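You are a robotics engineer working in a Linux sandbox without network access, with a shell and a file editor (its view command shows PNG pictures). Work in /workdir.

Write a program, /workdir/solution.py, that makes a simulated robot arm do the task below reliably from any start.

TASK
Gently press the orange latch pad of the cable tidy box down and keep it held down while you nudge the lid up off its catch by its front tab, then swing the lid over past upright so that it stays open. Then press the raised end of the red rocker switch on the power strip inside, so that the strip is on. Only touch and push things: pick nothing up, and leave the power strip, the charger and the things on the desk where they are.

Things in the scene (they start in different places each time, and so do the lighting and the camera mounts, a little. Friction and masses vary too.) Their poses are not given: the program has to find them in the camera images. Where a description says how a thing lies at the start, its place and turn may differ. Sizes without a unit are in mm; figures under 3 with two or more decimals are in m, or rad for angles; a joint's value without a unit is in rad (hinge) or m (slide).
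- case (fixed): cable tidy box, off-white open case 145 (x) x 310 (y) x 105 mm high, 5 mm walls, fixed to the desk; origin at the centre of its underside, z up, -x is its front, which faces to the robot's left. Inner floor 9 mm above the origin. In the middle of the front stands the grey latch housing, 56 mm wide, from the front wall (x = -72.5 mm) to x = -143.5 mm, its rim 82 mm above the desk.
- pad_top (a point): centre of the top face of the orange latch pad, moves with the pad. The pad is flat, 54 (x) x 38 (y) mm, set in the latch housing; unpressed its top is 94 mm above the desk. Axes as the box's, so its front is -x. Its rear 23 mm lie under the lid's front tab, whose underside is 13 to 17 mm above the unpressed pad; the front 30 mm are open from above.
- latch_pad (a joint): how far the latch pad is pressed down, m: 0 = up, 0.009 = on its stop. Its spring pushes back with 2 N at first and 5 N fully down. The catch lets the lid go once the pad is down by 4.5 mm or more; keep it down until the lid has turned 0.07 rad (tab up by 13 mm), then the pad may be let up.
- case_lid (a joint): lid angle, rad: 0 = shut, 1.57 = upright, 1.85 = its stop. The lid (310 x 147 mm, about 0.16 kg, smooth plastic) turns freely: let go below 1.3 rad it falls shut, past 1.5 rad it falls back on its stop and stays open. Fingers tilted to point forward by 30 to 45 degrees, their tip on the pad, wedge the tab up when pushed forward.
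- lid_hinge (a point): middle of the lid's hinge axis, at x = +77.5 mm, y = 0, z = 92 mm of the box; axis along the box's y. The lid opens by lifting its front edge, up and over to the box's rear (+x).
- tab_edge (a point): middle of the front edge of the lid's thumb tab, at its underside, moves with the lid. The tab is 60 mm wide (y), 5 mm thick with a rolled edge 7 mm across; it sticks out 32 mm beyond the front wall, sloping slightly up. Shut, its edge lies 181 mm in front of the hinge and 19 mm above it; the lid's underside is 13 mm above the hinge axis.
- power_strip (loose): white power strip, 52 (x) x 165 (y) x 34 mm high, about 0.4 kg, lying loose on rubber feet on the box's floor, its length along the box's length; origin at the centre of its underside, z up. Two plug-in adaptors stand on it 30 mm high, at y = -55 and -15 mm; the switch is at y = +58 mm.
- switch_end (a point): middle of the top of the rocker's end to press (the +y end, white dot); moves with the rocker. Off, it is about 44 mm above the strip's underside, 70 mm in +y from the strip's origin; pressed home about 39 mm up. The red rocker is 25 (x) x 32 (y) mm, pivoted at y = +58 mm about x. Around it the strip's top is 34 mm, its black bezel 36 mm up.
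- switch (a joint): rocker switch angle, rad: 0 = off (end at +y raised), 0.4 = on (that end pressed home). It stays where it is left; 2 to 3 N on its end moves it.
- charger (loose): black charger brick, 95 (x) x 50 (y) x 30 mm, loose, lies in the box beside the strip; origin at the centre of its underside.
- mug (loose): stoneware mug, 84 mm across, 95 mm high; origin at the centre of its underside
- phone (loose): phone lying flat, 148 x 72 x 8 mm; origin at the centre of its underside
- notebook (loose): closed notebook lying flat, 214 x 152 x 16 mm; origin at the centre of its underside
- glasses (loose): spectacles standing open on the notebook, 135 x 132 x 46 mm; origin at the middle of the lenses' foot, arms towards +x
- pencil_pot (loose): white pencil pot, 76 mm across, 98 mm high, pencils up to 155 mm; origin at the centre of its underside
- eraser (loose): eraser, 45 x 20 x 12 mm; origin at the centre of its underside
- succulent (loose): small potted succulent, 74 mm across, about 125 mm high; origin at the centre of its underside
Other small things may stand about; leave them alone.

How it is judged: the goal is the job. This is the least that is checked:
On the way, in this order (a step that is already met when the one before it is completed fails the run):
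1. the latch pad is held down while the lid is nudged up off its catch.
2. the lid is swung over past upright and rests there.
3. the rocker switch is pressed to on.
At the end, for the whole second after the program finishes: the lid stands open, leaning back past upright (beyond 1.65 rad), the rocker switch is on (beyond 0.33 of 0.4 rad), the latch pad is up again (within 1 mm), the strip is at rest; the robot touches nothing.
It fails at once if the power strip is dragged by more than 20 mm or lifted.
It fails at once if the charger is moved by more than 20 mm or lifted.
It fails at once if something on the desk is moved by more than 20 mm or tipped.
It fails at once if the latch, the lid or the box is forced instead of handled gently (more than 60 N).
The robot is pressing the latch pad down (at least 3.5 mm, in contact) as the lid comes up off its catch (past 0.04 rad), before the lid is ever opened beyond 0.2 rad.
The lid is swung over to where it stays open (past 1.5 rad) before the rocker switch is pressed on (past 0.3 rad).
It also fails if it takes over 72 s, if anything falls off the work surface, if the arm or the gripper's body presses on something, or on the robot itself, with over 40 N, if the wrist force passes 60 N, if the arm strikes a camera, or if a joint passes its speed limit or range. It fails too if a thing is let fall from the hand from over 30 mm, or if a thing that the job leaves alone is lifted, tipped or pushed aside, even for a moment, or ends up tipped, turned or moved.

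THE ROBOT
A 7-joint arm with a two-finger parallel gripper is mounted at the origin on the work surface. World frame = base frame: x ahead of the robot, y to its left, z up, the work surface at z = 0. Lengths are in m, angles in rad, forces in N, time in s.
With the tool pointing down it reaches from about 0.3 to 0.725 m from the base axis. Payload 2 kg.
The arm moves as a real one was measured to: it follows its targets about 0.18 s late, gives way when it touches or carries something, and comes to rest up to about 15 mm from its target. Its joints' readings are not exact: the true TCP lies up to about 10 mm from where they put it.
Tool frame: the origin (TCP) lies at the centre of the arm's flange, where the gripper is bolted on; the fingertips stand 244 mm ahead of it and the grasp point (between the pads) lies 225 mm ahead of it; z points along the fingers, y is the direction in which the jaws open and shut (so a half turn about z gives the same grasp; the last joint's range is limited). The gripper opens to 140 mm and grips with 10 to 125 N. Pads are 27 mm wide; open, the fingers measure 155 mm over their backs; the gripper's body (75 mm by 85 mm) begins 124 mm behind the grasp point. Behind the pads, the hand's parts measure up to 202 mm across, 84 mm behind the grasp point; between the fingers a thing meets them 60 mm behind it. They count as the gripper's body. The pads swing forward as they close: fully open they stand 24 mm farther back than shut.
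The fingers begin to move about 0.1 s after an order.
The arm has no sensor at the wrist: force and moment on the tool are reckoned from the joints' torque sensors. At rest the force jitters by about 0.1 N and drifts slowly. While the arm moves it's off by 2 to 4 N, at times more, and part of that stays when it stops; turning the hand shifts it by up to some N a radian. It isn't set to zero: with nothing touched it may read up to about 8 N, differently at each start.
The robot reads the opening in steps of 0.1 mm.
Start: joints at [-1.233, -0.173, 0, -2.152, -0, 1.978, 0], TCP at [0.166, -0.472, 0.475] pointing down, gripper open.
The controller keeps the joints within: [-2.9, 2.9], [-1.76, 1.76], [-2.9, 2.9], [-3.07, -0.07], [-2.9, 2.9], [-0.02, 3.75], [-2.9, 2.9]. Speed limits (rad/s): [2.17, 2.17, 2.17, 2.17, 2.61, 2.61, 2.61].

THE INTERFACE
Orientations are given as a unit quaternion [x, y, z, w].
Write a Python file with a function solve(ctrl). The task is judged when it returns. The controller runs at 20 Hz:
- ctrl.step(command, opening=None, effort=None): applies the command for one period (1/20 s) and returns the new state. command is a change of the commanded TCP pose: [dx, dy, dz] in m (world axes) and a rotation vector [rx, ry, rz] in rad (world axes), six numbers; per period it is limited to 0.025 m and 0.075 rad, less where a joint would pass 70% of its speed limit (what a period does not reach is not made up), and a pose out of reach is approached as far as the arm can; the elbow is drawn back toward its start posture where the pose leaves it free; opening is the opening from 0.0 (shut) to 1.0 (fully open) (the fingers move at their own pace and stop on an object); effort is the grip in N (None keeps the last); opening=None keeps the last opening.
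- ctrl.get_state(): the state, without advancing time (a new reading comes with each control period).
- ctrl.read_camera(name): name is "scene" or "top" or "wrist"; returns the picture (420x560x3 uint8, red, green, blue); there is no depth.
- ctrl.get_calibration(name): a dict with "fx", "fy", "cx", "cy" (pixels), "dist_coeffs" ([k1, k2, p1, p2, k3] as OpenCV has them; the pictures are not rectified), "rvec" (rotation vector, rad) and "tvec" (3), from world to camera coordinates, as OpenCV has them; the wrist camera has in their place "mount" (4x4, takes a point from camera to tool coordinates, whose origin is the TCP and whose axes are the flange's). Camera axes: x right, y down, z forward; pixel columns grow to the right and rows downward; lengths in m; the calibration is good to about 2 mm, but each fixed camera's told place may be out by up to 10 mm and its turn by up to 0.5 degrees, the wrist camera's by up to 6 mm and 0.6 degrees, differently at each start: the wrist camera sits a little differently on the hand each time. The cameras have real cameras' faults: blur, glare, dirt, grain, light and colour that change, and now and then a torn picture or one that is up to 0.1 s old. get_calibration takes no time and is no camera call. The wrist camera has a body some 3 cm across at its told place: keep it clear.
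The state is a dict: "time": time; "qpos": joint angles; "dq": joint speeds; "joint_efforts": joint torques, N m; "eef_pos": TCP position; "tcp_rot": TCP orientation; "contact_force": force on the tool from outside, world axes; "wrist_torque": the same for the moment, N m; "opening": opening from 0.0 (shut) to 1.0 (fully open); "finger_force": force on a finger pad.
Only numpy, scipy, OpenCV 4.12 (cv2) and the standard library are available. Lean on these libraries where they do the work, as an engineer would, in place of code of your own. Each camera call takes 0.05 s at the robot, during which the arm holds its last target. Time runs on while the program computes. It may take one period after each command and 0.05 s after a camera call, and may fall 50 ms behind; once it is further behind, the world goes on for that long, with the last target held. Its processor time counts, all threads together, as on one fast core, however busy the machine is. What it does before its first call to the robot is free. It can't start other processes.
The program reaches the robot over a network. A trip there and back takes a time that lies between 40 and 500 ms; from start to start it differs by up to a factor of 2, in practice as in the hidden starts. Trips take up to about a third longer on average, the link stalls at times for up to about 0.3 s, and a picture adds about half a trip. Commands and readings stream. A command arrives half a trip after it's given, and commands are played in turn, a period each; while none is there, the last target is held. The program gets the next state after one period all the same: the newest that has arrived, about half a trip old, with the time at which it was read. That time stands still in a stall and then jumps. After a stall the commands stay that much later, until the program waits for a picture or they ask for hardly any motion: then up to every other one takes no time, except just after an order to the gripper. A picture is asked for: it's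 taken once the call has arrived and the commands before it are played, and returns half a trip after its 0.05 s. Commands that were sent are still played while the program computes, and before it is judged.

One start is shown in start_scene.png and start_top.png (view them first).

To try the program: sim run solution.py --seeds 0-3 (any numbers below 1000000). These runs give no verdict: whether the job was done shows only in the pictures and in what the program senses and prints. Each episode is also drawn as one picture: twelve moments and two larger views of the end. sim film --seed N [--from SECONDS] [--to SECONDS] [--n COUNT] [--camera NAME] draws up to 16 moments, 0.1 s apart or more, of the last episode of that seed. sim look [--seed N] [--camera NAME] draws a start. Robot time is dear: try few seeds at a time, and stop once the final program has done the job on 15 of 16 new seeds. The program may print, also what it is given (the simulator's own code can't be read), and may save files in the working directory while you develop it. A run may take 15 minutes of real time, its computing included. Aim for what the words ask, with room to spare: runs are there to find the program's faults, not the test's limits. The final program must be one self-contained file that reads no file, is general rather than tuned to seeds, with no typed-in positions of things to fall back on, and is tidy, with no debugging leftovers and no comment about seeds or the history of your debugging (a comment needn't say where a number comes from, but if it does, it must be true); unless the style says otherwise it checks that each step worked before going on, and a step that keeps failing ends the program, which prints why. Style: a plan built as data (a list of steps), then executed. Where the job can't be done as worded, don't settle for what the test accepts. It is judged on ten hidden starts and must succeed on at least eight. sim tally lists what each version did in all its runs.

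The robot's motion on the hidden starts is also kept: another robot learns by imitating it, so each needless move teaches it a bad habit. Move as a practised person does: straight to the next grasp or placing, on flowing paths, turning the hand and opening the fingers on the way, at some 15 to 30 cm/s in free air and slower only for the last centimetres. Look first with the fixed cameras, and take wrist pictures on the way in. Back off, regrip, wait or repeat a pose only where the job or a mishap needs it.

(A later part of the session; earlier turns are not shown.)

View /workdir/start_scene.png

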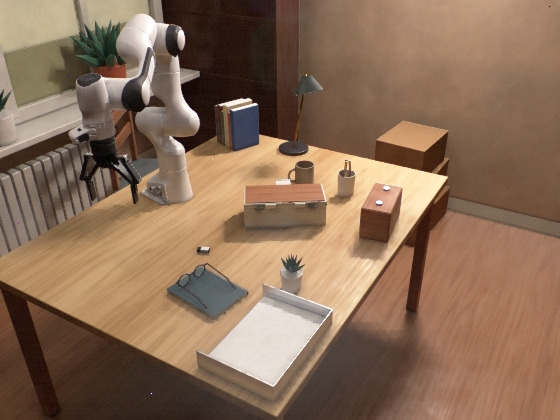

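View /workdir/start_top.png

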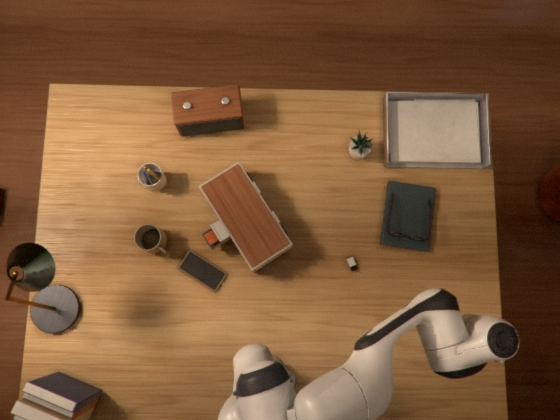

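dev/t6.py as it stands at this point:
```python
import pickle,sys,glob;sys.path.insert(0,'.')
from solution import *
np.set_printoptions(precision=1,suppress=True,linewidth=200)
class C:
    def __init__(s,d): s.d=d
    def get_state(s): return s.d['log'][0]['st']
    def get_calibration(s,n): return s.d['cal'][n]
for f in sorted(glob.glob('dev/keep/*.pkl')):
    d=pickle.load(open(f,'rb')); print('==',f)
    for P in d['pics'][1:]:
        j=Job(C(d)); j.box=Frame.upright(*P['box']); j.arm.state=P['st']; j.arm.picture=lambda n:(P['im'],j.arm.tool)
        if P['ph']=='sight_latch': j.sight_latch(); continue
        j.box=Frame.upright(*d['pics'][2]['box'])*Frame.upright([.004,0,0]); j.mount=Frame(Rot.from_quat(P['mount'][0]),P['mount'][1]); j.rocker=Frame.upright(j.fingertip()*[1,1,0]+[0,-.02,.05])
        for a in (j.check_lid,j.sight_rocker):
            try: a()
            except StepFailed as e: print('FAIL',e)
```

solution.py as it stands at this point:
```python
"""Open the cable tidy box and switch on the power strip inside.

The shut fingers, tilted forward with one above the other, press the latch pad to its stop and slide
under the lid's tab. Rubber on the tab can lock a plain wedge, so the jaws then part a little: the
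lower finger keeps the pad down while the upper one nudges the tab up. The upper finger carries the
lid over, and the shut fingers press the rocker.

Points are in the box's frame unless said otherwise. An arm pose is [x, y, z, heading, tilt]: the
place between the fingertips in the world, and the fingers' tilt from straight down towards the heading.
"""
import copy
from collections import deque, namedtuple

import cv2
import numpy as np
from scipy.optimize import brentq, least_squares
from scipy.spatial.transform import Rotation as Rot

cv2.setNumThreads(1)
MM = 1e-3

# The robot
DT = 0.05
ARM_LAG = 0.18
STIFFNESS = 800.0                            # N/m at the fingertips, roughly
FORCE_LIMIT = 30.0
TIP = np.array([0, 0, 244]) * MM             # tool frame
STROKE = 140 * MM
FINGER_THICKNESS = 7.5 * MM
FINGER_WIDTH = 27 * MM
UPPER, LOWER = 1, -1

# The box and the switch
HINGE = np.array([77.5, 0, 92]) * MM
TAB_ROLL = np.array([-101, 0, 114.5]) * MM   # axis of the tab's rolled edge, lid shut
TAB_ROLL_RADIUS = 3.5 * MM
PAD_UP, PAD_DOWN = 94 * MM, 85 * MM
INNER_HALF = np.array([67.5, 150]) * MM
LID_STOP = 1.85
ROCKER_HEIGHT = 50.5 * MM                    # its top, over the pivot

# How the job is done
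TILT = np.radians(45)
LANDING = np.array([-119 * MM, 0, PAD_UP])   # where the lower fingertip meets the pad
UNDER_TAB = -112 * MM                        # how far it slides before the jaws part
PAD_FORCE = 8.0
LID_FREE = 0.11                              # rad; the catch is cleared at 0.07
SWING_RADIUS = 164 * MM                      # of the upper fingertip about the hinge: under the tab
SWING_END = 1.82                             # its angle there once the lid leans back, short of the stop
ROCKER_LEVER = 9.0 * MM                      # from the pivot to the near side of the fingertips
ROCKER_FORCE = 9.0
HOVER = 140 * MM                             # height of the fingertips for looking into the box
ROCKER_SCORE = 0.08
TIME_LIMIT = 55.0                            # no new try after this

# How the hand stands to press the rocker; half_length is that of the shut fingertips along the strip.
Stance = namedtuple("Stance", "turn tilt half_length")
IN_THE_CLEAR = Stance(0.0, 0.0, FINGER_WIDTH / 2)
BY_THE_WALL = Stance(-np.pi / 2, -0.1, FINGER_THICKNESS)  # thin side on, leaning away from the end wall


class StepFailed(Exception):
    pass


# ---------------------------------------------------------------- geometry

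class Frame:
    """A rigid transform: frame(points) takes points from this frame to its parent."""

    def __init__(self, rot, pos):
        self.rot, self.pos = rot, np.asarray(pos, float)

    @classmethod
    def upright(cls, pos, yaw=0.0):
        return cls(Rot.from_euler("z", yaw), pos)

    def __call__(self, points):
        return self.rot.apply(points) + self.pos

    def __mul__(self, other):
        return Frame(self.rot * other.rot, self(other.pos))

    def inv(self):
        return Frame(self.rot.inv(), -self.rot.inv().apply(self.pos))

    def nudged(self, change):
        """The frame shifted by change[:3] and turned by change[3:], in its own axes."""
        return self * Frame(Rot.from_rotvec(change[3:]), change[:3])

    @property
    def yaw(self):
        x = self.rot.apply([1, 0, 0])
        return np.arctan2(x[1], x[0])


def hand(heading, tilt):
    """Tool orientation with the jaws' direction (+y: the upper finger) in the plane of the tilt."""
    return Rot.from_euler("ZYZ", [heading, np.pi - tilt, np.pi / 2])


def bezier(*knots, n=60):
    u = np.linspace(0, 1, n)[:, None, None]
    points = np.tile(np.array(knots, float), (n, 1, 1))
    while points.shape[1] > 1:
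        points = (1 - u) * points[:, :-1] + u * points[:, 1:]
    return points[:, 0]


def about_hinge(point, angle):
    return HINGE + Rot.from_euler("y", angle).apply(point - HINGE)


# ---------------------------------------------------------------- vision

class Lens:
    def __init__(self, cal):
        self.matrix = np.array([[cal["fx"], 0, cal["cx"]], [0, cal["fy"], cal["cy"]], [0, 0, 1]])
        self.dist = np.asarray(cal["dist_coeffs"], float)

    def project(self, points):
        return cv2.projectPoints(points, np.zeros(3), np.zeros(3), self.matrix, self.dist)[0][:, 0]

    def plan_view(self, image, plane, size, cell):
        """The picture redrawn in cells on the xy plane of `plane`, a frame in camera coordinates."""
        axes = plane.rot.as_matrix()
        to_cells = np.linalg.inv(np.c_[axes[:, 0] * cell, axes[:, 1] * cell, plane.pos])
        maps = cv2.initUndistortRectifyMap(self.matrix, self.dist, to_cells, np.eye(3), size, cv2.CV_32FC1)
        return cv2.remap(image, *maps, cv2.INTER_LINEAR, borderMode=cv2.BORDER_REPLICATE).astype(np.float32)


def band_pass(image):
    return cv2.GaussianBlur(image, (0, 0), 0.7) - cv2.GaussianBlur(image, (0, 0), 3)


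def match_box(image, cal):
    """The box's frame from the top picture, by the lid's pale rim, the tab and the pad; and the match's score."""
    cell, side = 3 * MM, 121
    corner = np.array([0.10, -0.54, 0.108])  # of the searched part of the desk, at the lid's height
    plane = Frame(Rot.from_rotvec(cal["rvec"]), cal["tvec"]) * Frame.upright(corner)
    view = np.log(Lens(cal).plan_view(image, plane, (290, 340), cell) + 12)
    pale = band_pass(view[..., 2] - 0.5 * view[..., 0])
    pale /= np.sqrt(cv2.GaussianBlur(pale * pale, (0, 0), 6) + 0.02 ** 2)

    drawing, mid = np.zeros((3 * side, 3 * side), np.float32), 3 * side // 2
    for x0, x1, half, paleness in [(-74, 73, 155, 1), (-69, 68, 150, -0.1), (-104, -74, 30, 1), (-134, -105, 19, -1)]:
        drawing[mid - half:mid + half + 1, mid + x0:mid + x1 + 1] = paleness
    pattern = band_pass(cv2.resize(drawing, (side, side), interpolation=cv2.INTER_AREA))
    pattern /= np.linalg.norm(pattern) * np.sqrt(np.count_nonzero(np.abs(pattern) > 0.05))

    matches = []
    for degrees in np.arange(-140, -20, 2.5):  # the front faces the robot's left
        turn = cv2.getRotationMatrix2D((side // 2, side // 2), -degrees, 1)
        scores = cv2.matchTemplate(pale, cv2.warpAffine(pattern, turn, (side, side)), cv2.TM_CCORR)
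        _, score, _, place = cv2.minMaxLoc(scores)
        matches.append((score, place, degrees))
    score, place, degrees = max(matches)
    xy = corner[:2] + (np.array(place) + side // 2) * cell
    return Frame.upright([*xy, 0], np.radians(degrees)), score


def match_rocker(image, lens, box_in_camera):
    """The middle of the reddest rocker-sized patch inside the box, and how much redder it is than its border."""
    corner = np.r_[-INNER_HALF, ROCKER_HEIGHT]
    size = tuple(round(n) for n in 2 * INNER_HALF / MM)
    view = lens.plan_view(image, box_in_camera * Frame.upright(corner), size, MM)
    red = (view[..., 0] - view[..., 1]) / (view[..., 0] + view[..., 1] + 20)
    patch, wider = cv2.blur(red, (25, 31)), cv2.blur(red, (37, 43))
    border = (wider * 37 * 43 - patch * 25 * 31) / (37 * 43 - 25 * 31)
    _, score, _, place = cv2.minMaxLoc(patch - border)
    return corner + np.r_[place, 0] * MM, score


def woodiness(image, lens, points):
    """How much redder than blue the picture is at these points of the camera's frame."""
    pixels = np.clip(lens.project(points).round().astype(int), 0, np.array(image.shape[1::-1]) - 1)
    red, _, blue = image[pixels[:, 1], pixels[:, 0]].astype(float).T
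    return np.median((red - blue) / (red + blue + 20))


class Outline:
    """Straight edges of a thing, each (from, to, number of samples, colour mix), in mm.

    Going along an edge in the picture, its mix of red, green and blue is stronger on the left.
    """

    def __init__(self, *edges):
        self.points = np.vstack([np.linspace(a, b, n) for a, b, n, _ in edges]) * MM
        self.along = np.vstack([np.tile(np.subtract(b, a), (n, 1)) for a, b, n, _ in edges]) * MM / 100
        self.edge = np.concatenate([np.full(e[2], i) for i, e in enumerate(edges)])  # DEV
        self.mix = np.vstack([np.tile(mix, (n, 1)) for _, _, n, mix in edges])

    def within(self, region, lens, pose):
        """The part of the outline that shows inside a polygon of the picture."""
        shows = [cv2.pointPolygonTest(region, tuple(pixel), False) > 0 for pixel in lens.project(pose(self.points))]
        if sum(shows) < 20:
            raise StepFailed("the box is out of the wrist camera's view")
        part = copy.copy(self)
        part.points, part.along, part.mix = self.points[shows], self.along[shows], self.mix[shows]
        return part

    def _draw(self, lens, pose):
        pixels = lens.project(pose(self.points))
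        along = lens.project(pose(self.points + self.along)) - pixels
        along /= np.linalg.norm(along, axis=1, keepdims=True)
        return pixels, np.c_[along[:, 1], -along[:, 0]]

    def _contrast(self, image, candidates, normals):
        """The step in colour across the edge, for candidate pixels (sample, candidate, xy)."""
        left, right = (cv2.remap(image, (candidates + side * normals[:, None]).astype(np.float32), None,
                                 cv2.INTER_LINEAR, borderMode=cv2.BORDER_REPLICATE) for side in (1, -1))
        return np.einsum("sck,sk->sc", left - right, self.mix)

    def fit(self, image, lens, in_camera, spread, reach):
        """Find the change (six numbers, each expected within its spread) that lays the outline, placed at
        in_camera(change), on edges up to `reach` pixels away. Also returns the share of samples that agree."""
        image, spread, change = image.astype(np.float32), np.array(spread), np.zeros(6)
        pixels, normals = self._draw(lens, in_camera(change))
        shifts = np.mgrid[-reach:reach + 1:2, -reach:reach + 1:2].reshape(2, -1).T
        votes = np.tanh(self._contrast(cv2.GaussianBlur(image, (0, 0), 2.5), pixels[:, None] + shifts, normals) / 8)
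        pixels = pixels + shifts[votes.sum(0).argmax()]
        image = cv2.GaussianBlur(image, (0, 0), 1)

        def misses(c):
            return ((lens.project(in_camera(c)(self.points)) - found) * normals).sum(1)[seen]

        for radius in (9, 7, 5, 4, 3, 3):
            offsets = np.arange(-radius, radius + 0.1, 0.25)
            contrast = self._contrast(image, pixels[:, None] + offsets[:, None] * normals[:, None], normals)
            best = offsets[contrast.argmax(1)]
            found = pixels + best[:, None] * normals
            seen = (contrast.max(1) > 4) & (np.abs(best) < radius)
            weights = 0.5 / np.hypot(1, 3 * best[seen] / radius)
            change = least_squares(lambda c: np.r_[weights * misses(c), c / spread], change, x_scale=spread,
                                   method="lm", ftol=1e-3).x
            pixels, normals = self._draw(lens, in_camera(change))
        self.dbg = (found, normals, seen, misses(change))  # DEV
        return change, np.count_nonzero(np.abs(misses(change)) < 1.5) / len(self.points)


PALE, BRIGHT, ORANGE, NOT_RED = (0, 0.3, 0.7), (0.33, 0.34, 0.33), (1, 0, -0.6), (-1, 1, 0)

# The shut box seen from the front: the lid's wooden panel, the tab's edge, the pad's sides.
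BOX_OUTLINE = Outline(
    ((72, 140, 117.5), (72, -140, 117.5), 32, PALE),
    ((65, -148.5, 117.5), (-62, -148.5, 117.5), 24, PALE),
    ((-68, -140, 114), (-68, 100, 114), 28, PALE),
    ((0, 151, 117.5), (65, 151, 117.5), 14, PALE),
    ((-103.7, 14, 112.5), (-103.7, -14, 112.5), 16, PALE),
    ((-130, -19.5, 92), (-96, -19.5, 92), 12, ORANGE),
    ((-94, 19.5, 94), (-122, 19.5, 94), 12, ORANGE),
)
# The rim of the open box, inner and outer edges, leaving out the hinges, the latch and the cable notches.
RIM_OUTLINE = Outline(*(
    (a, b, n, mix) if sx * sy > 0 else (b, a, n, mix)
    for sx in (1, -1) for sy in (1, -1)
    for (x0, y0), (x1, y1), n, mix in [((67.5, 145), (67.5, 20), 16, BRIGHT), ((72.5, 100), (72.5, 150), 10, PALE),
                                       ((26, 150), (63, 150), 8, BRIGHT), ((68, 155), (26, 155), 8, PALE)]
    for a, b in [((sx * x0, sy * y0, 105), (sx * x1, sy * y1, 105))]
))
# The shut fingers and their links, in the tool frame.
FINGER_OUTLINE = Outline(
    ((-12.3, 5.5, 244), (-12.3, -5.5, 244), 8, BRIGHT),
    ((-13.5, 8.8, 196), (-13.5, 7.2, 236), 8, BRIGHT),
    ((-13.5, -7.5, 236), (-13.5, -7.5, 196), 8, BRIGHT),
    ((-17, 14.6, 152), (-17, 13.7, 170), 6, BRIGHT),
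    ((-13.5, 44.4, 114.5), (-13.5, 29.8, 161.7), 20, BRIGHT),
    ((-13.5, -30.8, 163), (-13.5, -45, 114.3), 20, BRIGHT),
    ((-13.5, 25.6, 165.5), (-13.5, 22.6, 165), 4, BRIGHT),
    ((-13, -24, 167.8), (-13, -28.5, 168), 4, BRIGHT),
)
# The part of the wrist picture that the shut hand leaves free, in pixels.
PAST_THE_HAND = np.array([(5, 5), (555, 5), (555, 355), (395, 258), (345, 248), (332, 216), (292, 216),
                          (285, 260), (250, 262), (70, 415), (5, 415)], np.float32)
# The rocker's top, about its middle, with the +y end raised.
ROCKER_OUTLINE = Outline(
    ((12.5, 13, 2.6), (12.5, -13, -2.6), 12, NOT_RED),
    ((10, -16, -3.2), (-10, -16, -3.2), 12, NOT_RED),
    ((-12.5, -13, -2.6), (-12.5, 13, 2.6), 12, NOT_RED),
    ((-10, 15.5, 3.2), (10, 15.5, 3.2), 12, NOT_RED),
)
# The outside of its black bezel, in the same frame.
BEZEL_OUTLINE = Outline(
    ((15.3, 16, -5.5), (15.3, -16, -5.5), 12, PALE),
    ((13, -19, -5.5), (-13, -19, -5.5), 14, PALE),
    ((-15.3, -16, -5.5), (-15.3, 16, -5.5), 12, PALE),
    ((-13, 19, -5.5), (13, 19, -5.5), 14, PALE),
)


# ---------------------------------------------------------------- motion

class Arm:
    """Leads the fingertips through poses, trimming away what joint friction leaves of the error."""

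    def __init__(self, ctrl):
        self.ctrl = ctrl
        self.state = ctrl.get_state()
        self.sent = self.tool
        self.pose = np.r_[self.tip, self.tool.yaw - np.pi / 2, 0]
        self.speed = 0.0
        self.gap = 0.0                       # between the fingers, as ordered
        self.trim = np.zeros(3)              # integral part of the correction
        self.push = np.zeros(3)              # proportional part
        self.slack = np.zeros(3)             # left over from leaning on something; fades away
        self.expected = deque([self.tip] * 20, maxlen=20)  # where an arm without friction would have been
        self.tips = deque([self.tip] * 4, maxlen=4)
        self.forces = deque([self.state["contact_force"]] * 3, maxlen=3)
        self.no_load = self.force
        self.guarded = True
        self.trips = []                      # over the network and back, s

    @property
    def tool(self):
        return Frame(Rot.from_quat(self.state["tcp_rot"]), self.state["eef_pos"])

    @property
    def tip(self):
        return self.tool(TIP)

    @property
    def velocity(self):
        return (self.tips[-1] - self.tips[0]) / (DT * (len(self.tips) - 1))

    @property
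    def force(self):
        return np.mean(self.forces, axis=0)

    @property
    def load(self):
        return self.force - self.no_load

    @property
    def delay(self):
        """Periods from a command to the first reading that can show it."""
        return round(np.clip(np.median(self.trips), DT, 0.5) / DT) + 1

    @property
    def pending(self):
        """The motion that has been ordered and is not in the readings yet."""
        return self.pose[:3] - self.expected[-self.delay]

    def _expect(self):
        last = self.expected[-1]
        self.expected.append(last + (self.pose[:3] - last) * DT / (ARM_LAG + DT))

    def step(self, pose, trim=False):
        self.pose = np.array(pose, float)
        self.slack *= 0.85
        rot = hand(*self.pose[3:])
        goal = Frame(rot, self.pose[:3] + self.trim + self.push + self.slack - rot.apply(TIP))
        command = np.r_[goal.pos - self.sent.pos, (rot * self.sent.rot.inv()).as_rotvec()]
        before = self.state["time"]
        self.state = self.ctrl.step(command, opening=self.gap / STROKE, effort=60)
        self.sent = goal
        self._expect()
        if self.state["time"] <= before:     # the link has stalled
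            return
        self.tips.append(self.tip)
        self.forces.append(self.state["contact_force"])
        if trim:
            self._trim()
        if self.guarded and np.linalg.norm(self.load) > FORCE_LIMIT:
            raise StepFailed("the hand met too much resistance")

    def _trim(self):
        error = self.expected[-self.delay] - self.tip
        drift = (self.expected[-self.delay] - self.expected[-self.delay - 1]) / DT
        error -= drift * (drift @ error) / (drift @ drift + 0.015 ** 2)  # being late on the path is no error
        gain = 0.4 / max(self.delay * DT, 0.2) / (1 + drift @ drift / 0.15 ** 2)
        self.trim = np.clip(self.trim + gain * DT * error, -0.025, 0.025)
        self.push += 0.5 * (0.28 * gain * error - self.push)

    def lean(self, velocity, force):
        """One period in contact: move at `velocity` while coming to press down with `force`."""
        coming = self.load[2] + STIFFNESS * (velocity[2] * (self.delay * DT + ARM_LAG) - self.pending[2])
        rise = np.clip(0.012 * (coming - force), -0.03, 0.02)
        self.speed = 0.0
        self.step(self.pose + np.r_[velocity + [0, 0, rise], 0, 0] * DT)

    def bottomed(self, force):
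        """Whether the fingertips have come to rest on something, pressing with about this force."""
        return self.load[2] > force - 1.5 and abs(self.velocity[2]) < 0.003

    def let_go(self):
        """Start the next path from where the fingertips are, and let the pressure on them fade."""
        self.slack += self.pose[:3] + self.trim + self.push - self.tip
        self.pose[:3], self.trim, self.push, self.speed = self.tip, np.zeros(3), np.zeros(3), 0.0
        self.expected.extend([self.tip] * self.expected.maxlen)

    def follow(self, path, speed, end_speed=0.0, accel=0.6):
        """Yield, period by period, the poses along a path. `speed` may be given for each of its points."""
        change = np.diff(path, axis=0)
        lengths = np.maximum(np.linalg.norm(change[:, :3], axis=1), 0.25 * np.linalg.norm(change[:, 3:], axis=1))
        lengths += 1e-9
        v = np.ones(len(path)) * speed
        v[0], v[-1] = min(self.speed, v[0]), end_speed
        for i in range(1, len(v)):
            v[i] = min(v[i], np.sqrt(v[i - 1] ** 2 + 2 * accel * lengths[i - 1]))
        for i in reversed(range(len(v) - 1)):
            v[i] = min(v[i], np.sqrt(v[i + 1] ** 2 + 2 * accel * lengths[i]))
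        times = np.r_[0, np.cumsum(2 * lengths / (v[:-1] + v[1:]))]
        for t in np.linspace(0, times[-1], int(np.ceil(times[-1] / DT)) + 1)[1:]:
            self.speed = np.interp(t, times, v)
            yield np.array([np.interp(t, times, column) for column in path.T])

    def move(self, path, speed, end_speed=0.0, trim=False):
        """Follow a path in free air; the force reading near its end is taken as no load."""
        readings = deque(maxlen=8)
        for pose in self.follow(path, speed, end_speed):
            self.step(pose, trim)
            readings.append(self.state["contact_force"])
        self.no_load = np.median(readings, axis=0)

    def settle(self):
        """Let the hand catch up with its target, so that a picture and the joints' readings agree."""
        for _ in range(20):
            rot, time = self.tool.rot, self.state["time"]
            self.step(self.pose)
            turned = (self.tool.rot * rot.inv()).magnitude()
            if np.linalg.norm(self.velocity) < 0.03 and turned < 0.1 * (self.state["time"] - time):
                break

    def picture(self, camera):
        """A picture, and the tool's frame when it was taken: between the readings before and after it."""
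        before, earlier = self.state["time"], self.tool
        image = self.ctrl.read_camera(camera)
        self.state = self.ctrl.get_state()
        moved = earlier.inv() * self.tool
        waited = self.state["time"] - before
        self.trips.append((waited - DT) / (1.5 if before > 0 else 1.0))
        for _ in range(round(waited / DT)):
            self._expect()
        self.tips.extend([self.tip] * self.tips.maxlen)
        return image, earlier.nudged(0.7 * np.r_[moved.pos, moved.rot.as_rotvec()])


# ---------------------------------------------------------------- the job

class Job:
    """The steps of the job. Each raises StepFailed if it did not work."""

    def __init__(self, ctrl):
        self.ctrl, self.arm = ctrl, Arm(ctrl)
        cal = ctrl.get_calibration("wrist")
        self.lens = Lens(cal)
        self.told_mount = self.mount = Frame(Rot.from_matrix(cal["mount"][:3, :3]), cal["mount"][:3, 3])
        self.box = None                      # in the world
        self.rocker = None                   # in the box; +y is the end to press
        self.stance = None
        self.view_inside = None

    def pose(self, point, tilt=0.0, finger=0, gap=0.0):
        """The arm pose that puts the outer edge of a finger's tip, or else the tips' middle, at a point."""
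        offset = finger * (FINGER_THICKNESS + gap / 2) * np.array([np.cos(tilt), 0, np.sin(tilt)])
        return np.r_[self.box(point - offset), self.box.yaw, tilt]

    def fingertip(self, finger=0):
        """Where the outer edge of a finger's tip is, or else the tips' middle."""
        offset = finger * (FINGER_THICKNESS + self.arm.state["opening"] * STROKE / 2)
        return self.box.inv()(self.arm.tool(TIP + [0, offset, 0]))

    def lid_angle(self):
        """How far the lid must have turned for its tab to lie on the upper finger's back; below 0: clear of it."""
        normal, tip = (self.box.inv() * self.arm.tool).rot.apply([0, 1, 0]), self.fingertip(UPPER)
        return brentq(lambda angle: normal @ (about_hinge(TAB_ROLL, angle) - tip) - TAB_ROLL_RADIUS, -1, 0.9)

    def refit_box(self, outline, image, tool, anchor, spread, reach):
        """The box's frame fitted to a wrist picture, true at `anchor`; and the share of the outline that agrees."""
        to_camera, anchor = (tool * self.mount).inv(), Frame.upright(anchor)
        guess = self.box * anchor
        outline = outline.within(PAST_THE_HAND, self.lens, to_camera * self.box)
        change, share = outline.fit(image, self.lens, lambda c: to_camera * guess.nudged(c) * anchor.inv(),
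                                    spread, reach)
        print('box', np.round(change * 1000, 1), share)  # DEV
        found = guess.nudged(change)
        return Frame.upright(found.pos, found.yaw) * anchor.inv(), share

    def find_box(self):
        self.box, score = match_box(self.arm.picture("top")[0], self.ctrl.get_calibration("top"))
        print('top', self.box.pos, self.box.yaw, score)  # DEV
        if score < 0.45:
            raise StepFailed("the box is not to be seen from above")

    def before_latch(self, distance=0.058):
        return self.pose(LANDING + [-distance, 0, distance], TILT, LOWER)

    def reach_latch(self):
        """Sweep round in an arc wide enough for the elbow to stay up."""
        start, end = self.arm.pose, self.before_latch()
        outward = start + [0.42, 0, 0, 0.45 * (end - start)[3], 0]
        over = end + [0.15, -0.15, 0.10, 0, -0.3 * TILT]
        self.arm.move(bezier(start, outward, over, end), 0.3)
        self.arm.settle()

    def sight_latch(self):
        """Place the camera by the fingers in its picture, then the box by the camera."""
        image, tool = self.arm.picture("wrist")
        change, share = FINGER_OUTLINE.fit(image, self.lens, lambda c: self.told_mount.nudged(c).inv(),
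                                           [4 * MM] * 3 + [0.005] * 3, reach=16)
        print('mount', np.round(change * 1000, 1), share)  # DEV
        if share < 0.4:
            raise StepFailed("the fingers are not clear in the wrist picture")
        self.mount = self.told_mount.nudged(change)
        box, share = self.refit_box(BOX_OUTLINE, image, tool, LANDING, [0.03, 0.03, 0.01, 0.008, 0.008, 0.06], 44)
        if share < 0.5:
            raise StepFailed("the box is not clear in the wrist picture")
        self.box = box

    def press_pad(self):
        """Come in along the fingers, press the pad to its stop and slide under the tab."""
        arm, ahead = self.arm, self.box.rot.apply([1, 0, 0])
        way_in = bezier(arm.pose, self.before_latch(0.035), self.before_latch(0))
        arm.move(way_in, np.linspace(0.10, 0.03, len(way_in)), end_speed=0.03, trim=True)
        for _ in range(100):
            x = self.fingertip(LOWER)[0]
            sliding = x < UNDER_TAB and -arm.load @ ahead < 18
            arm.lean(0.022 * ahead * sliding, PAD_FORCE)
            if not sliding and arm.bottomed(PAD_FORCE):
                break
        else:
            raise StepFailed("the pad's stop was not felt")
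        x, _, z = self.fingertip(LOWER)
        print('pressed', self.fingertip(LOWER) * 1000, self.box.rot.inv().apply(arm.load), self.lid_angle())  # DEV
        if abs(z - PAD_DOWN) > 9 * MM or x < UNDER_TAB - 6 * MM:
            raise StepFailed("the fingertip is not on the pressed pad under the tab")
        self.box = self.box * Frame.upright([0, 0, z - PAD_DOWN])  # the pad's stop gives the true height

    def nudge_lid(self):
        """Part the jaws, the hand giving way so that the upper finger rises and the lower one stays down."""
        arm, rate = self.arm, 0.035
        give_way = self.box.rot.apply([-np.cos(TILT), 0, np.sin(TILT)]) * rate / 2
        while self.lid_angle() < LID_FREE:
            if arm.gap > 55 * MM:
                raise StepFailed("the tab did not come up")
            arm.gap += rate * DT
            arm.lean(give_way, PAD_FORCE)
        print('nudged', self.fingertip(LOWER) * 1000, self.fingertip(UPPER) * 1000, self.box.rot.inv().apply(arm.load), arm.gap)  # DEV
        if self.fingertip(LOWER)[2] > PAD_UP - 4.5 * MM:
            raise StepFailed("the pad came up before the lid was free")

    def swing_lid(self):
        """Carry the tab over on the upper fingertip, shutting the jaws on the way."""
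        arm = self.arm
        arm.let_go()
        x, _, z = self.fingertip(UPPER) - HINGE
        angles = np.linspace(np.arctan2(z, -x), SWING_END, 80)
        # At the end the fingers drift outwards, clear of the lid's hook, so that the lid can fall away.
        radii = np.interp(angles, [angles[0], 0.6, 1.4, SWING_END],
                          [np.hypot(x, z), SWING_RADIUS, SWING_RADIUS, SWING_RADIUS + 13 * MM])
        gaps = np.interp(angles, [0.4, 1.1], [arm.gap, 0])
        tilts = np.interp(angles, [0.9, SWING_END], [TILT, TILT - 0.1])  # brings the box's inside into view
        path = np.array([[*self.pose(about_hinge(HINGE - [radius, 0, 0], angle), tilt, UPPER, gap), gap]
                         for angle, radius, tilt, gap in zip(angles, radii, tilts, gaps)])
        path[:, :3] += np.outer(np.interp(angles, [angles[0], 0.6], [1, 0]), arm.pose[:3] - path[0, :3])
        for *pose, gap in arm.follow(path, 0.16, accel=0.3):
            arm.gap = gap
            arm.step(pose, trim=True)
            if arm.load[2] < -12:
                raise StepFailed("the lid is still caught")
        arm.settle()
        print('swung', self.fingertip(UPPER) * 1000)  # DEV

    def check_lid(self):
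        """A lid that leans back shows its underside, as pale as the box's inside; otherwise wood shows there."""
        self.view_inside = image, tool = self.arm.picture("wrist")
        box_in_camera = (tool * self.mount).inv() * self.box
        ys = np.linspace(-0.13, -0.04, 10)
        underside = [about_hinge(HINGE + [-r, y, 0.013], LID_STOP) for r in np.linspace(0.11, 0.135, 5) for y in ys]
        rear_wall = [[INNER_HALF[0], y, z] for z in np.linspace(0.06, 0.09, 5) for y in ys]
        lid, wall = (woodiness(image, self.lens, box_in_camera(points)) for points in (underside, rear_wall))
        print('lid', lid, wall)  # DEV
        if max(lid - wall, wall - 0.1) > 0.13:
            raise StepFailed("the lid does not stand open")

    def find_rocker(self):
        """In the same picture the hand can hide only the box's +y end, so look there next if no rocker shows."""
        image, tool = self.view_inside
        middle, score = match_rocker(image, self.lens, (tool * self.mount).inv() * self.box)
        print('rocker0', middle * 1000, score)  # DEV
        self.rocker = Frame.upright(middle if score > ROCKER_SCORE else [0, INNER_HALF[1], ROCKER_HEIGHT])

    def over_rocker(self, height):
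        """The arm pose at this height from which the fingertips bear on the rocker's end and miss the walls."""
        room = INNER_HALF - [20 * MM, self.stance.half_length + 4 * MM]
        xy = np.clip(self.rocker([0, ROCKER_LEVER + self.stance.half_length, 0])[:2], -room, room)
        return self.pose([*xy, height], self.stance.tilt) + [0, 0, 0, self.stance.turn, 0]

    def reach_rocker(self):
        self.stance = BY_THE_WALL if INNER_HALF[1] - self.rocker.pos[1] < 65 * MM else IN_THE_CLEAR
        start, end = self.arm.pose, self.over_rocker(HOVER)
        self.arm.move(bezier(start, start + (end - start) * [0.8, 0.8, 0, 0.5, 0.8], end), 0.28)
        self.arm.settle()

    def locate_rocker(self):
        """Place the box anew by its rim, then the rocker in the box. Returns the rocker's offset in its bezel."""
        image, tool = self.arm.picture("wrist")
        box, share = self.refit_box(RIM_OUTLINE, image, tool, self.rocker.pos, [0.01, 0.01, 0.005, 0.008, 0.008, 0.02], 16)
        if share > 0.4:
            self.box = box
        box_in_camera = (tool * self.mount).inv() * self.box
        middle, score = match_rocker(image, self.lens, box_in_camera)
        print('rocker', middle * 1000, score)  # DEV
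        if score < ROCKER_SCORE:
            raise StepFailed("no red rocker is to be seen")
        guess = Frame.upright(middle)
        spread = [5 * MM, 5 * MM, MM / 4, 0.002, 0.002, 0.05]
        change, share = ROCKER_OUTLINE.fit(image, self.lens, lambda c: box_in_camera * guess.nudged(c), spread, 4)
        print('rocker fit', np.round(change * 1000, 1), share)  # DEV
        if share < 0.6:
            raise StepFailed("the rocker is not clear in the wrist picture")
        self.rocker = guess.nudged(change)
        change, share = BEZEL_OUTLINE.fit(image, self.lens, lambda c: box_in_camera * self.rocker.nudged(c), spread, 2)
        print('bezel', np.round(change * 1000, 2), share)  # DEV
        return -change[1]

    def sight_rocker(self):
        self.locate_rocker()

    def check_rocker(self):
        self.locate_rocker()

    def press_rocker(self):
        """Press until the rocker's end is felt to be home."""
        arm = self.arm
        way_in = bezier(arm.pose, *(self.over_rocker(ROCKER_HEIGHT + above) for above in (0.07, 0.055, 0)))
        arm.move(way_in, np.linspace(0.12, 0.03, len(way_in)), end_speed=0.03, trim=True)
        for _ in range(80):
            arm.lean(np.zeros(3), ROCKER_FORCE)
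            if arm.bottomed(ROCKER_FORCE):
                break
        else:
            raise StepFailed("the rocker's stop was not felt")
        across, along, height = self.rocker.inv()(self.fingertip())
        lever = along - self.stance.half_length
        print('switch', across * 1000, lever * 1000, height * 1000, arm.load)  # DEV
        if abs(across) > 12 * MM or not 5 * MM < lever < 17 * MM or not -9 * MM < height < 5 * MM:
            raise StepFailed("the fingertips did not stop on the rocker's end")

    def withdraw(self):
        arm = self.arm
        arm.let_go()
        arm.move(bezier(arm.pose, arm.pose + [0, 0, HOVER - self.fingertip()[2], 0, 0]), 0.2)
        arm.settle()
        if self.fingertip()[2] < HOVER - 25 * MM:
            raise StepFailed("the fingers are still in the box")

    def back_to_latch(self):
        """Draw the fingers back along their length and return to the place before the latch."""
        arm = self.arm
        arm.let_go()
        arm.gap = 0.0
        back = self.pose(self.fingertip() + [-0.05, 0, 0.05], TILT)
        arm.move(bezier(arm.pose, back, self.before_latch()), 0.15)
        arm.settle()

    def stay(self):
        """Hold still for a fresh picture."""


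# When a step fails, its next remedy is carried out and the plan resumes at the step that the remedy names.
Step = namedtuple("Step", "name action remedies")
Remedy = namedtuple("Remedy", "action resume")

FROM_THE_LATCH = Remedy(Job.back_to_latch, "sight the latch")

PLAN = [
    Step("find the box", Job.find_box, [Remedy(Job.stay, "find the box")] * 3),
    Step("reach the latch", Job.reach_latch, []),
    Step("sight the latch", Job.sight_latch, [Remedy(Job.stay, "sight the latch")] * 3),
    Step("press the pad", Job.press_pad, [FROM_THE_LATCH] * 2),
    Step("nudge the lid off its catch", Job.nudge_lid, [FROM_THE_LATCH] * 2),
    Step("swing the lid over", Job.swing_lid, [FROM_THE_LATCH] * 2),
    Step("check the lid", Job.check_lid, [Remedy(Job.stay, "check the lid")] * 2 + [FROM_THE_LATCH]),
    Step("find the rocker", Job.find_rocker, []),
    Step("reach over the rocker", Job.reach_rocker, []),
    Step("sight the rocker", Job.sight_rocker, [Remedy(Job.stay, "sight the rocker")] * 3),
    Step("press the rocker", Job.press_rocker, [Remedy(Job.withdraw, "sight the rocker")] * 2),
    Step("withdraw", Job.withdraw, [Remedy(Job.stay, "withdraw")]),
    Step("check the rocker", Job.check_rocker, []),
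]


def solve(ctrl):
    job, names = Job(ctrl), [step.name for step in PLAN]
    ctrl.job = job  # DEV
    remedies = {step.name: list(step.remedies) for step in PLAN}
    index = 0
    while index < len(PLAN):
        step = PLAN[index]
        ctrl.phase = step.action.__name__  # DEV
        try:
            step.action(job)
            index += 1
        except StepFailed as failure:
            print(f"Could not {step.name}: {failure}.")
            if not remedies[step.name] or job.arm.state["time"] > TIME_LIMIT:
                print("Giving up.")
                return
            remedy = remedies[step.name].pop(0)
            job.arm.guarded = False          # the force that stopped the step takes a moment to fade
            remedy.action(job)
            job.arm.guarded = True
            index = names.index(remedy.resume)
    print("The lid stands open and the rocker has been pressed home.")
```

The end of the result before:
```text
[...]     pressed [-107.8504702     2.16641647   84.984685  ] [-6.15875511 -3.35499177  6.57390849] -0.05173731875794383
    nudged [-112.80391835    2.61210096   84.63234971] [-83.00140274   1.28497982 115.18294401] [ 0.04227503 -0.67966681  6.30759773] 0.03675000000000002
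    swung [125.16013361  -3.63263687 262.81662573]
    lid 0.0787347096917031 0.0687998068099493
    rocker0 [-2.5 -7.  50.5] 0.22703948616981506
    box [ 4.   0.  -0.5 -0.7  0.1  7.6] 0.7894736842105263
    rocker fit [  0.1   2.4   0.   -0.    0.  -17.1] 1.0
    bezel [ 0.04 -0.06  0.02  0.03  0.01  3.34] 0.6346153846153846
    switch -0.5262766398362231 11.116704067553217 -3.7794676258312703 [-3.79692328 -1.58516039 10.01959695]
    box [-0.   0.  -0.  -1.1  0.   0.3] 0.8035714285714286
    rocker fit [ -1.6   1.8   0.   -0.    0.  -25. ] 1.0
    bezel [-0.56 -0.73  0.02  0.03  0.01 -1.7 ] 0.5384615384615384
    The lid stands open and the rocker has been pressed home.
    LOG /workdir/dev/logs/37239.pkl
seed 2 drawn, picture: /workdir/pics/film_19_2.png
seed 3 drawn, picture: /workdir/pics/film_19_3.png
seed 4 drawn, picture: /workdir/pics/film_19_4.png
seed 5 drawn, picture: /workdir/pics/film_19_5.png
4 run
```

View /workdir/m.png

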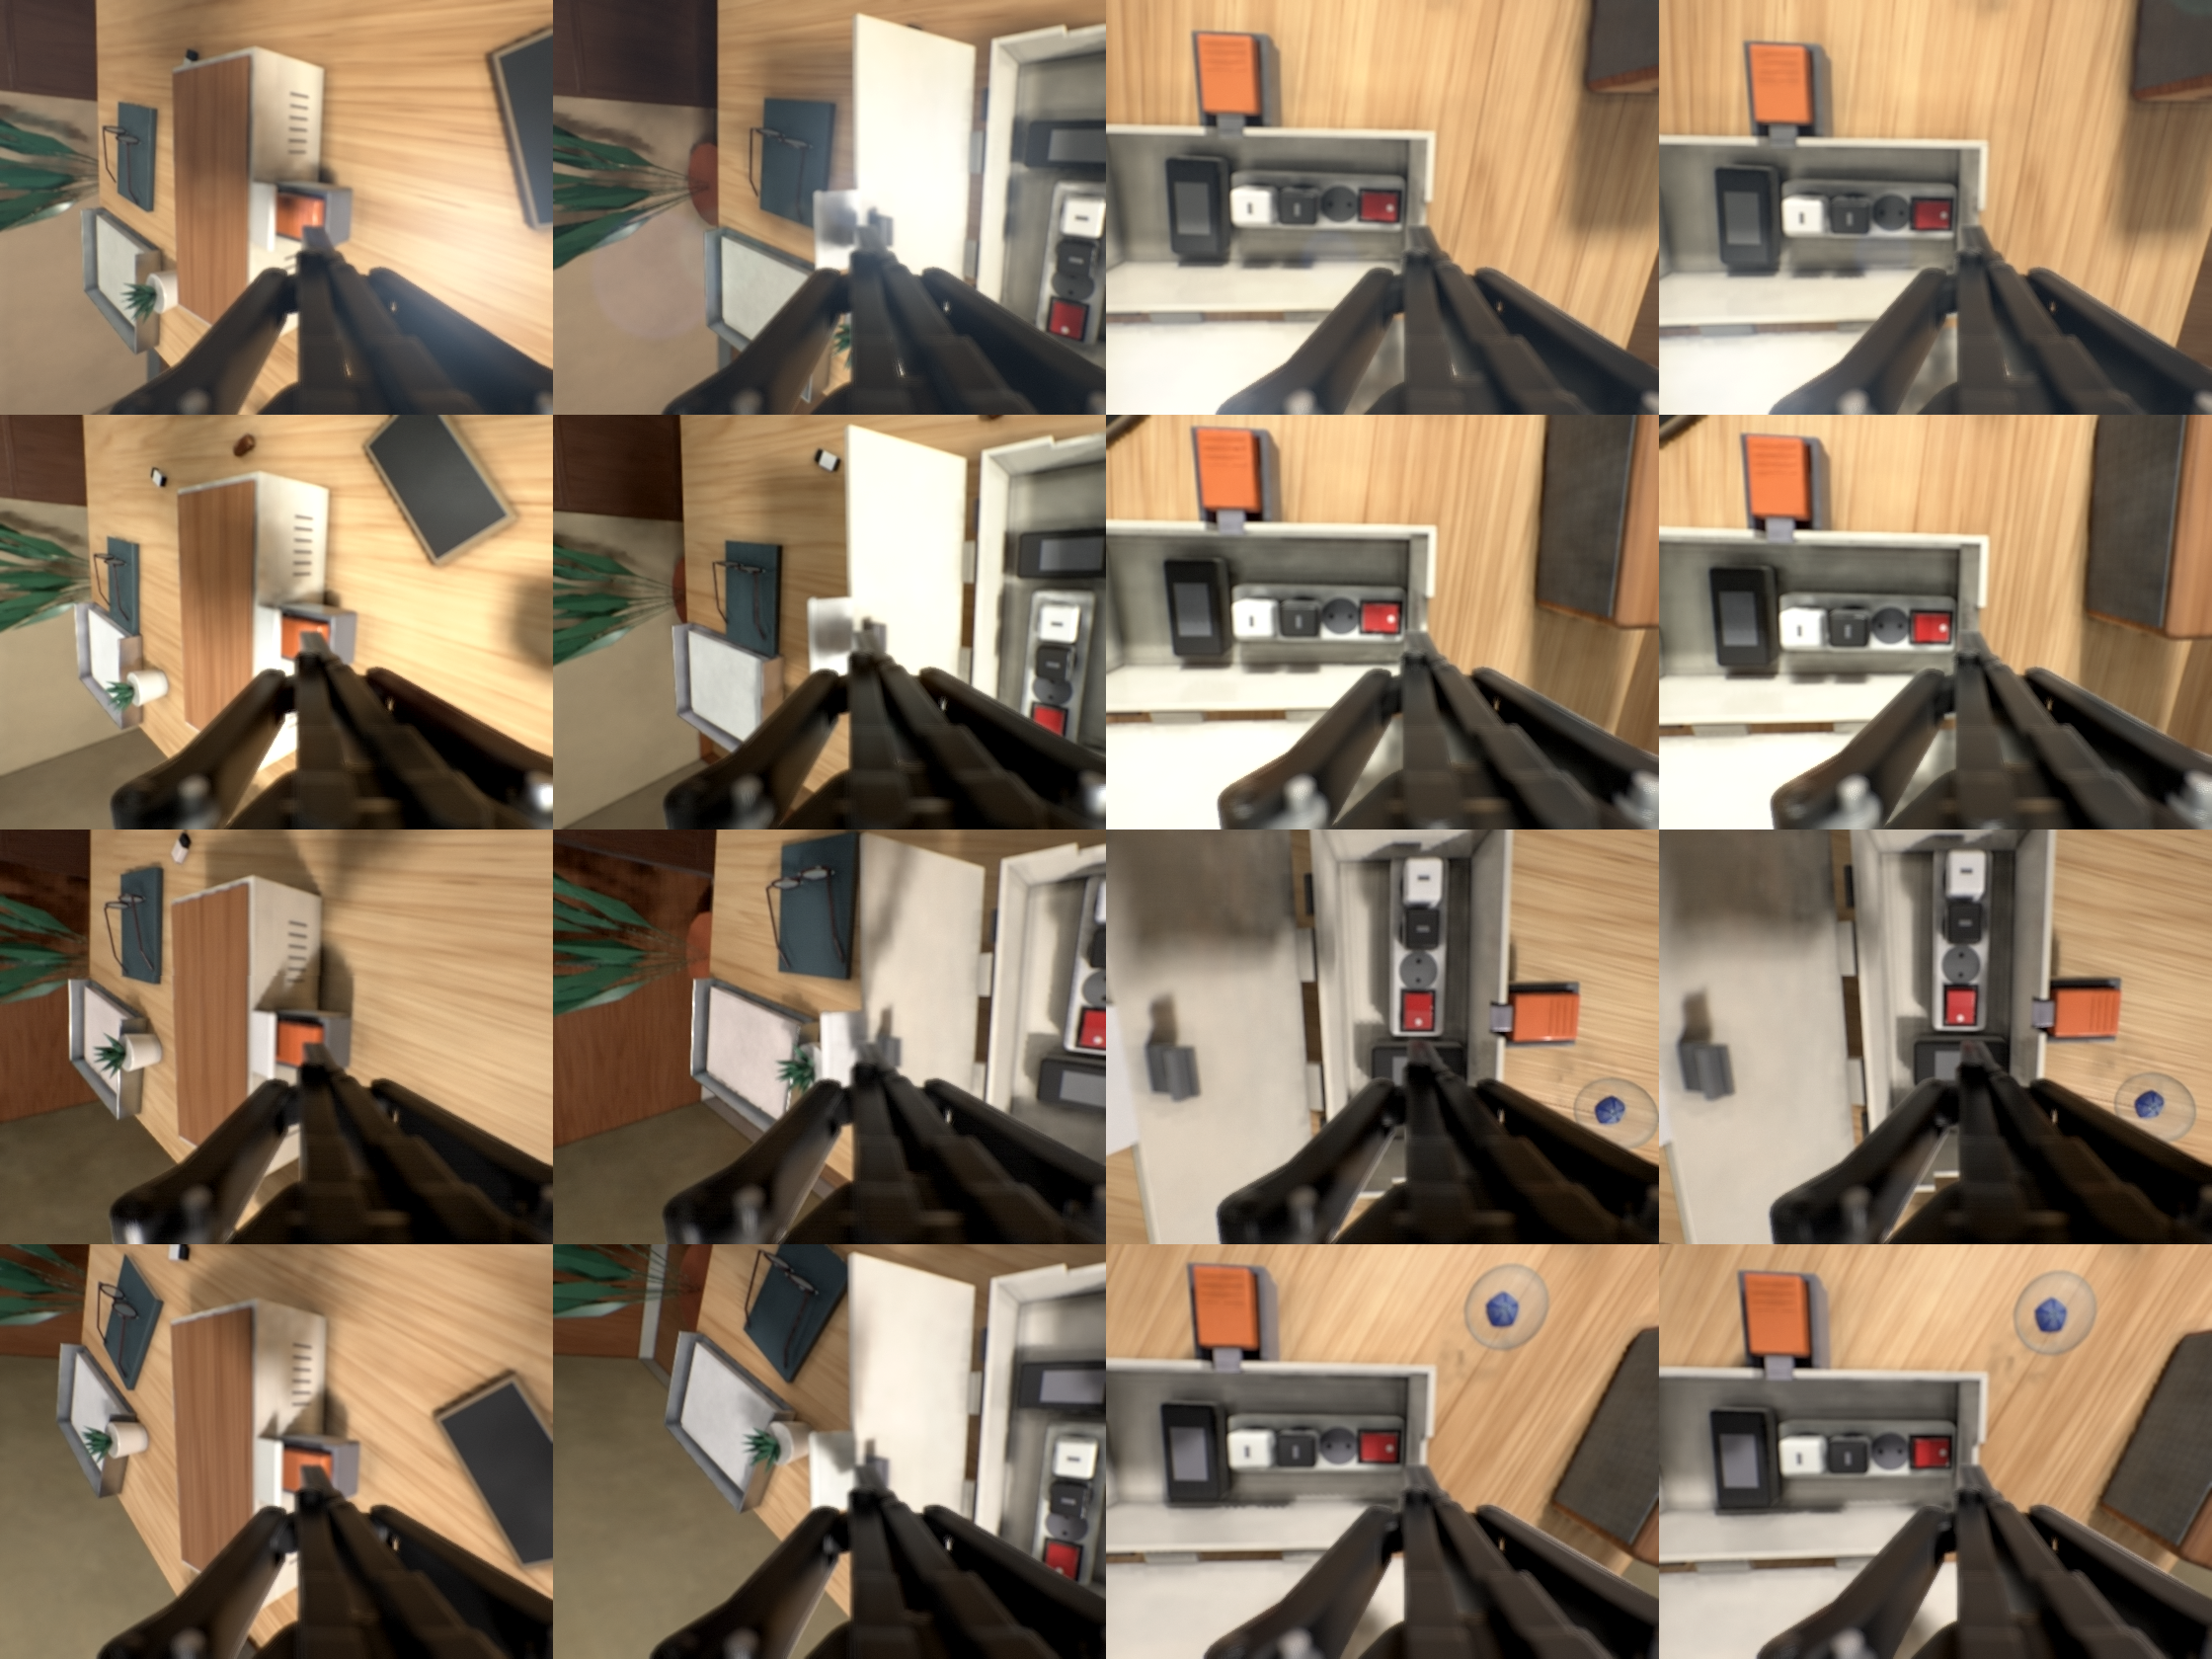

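```bash
cd /workdir; sed -i 's/\[0.01, 0.01, 0.005, 0.008, 0.008, 0.02\]/[0.01, 0.01, 0.0005, 0.008, 0.008, 0.02]/' solution.py
cat > dev/t7.py <<'E'
import pickle,sys,glob;sys.path.insert(0,'.')
import solution as S
from solution import *
S.print=lambda *a:None
np.set_printoptions(precision=1,suppress=True,linewidth=200)
class C:
    def __init__(s,d): s.d=d
    def get_state(s): return s.d['log'][0]['st']
    def get_calibration(s,n): return s.d['cal'][n]
rows=[]
for f in sorted(glob.glob('dev/keep/*.pkl')):
    d=pickle.load(open(f,'rb')); j=Job(C(d)); L=[l for l in d['log'] if l['ph'] in('nudge_lid','swing_lid')]
    j.box=Frame.upright(*L[0]['box']); A=[]
    for l in L[:45]:
        j.arm.state=l['st']
        try: A.append((j.lid_angle(),(j.fingertip(LOWER)[2]-.085)*1000,j.fingertip(LOWER)[0]*1000))
        except ValueError: pass
    A=np.array(A); k=A[:,0]<.11; print(f,'max rise %.1f'%A[k,1].max(),'min x %.0f'%A[k,2].min(),'angle when pad is half up %.2f'%A[A[:,1]<4.5,0].max())
    Ps=[P for P in d['pics'] if P['ph'] in('sight_rocker','check_rocker')]
    if len(Ps)<2 or Ps[1]['ph']!='check_rocker': continue
    v=[]
    for P in Ps:
        j.box=Frame.upright(*P['box']); j.arm.state=P['st']; j.arm.picture=lambda n:(P['im'],j.arm.tool); j.mount=Frame(Rot.from_quat(P['mount'][0]),P['mount'][1]); j.rocker=Frame.upright(j.fingertip()*[1,1,0]+[0,-.02,.05])
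        j.locate_rocker()
        v.append(j.lens.plan_view(P['im'],(j.arm.tool*j.mount).inv()*j.box*j.rocker*Frame.upright([-.025,-.06,-.003]),(200,340),.00025))
    rows+=v
cv2.imwrite('m.png',np.hstack(rows).astype(np.uint8)[...,::-1])
E
python3 dev/t7.py
```

View /workdir/m.png

```text
dev/keep/11355.pkl max rise 0.0 min x -113 angle when pad is half up 0.18
dev/keep/15008.pkl max rise -0.0 min x -108 angle when pad is half up 0.18
dev/keep/31049.pkl max rise 0.0 min x -111 angle when pad is half up 0.18
dev/keep/37239.pkl max rise 0.1 min x -112 angle when pad is half up 0.17
dev/keep/52336.pkl max rise 0.0 min x -110 angle when pad is half up 0.17
dev/keep/56838.pkl max rise -0.0 min x -108 angle when pad is half up 0.16
dev/keep/65082.pkl max rise -0.0 min x -107 angle when pad is half up 0.18
dev/keep/97499.pkl max rise 0.0 min x -116 angle when pad is half up 0.18
dev/keep/99770.pkl max rise -0.0 min x -104 angle when pad is half up 0.17
```

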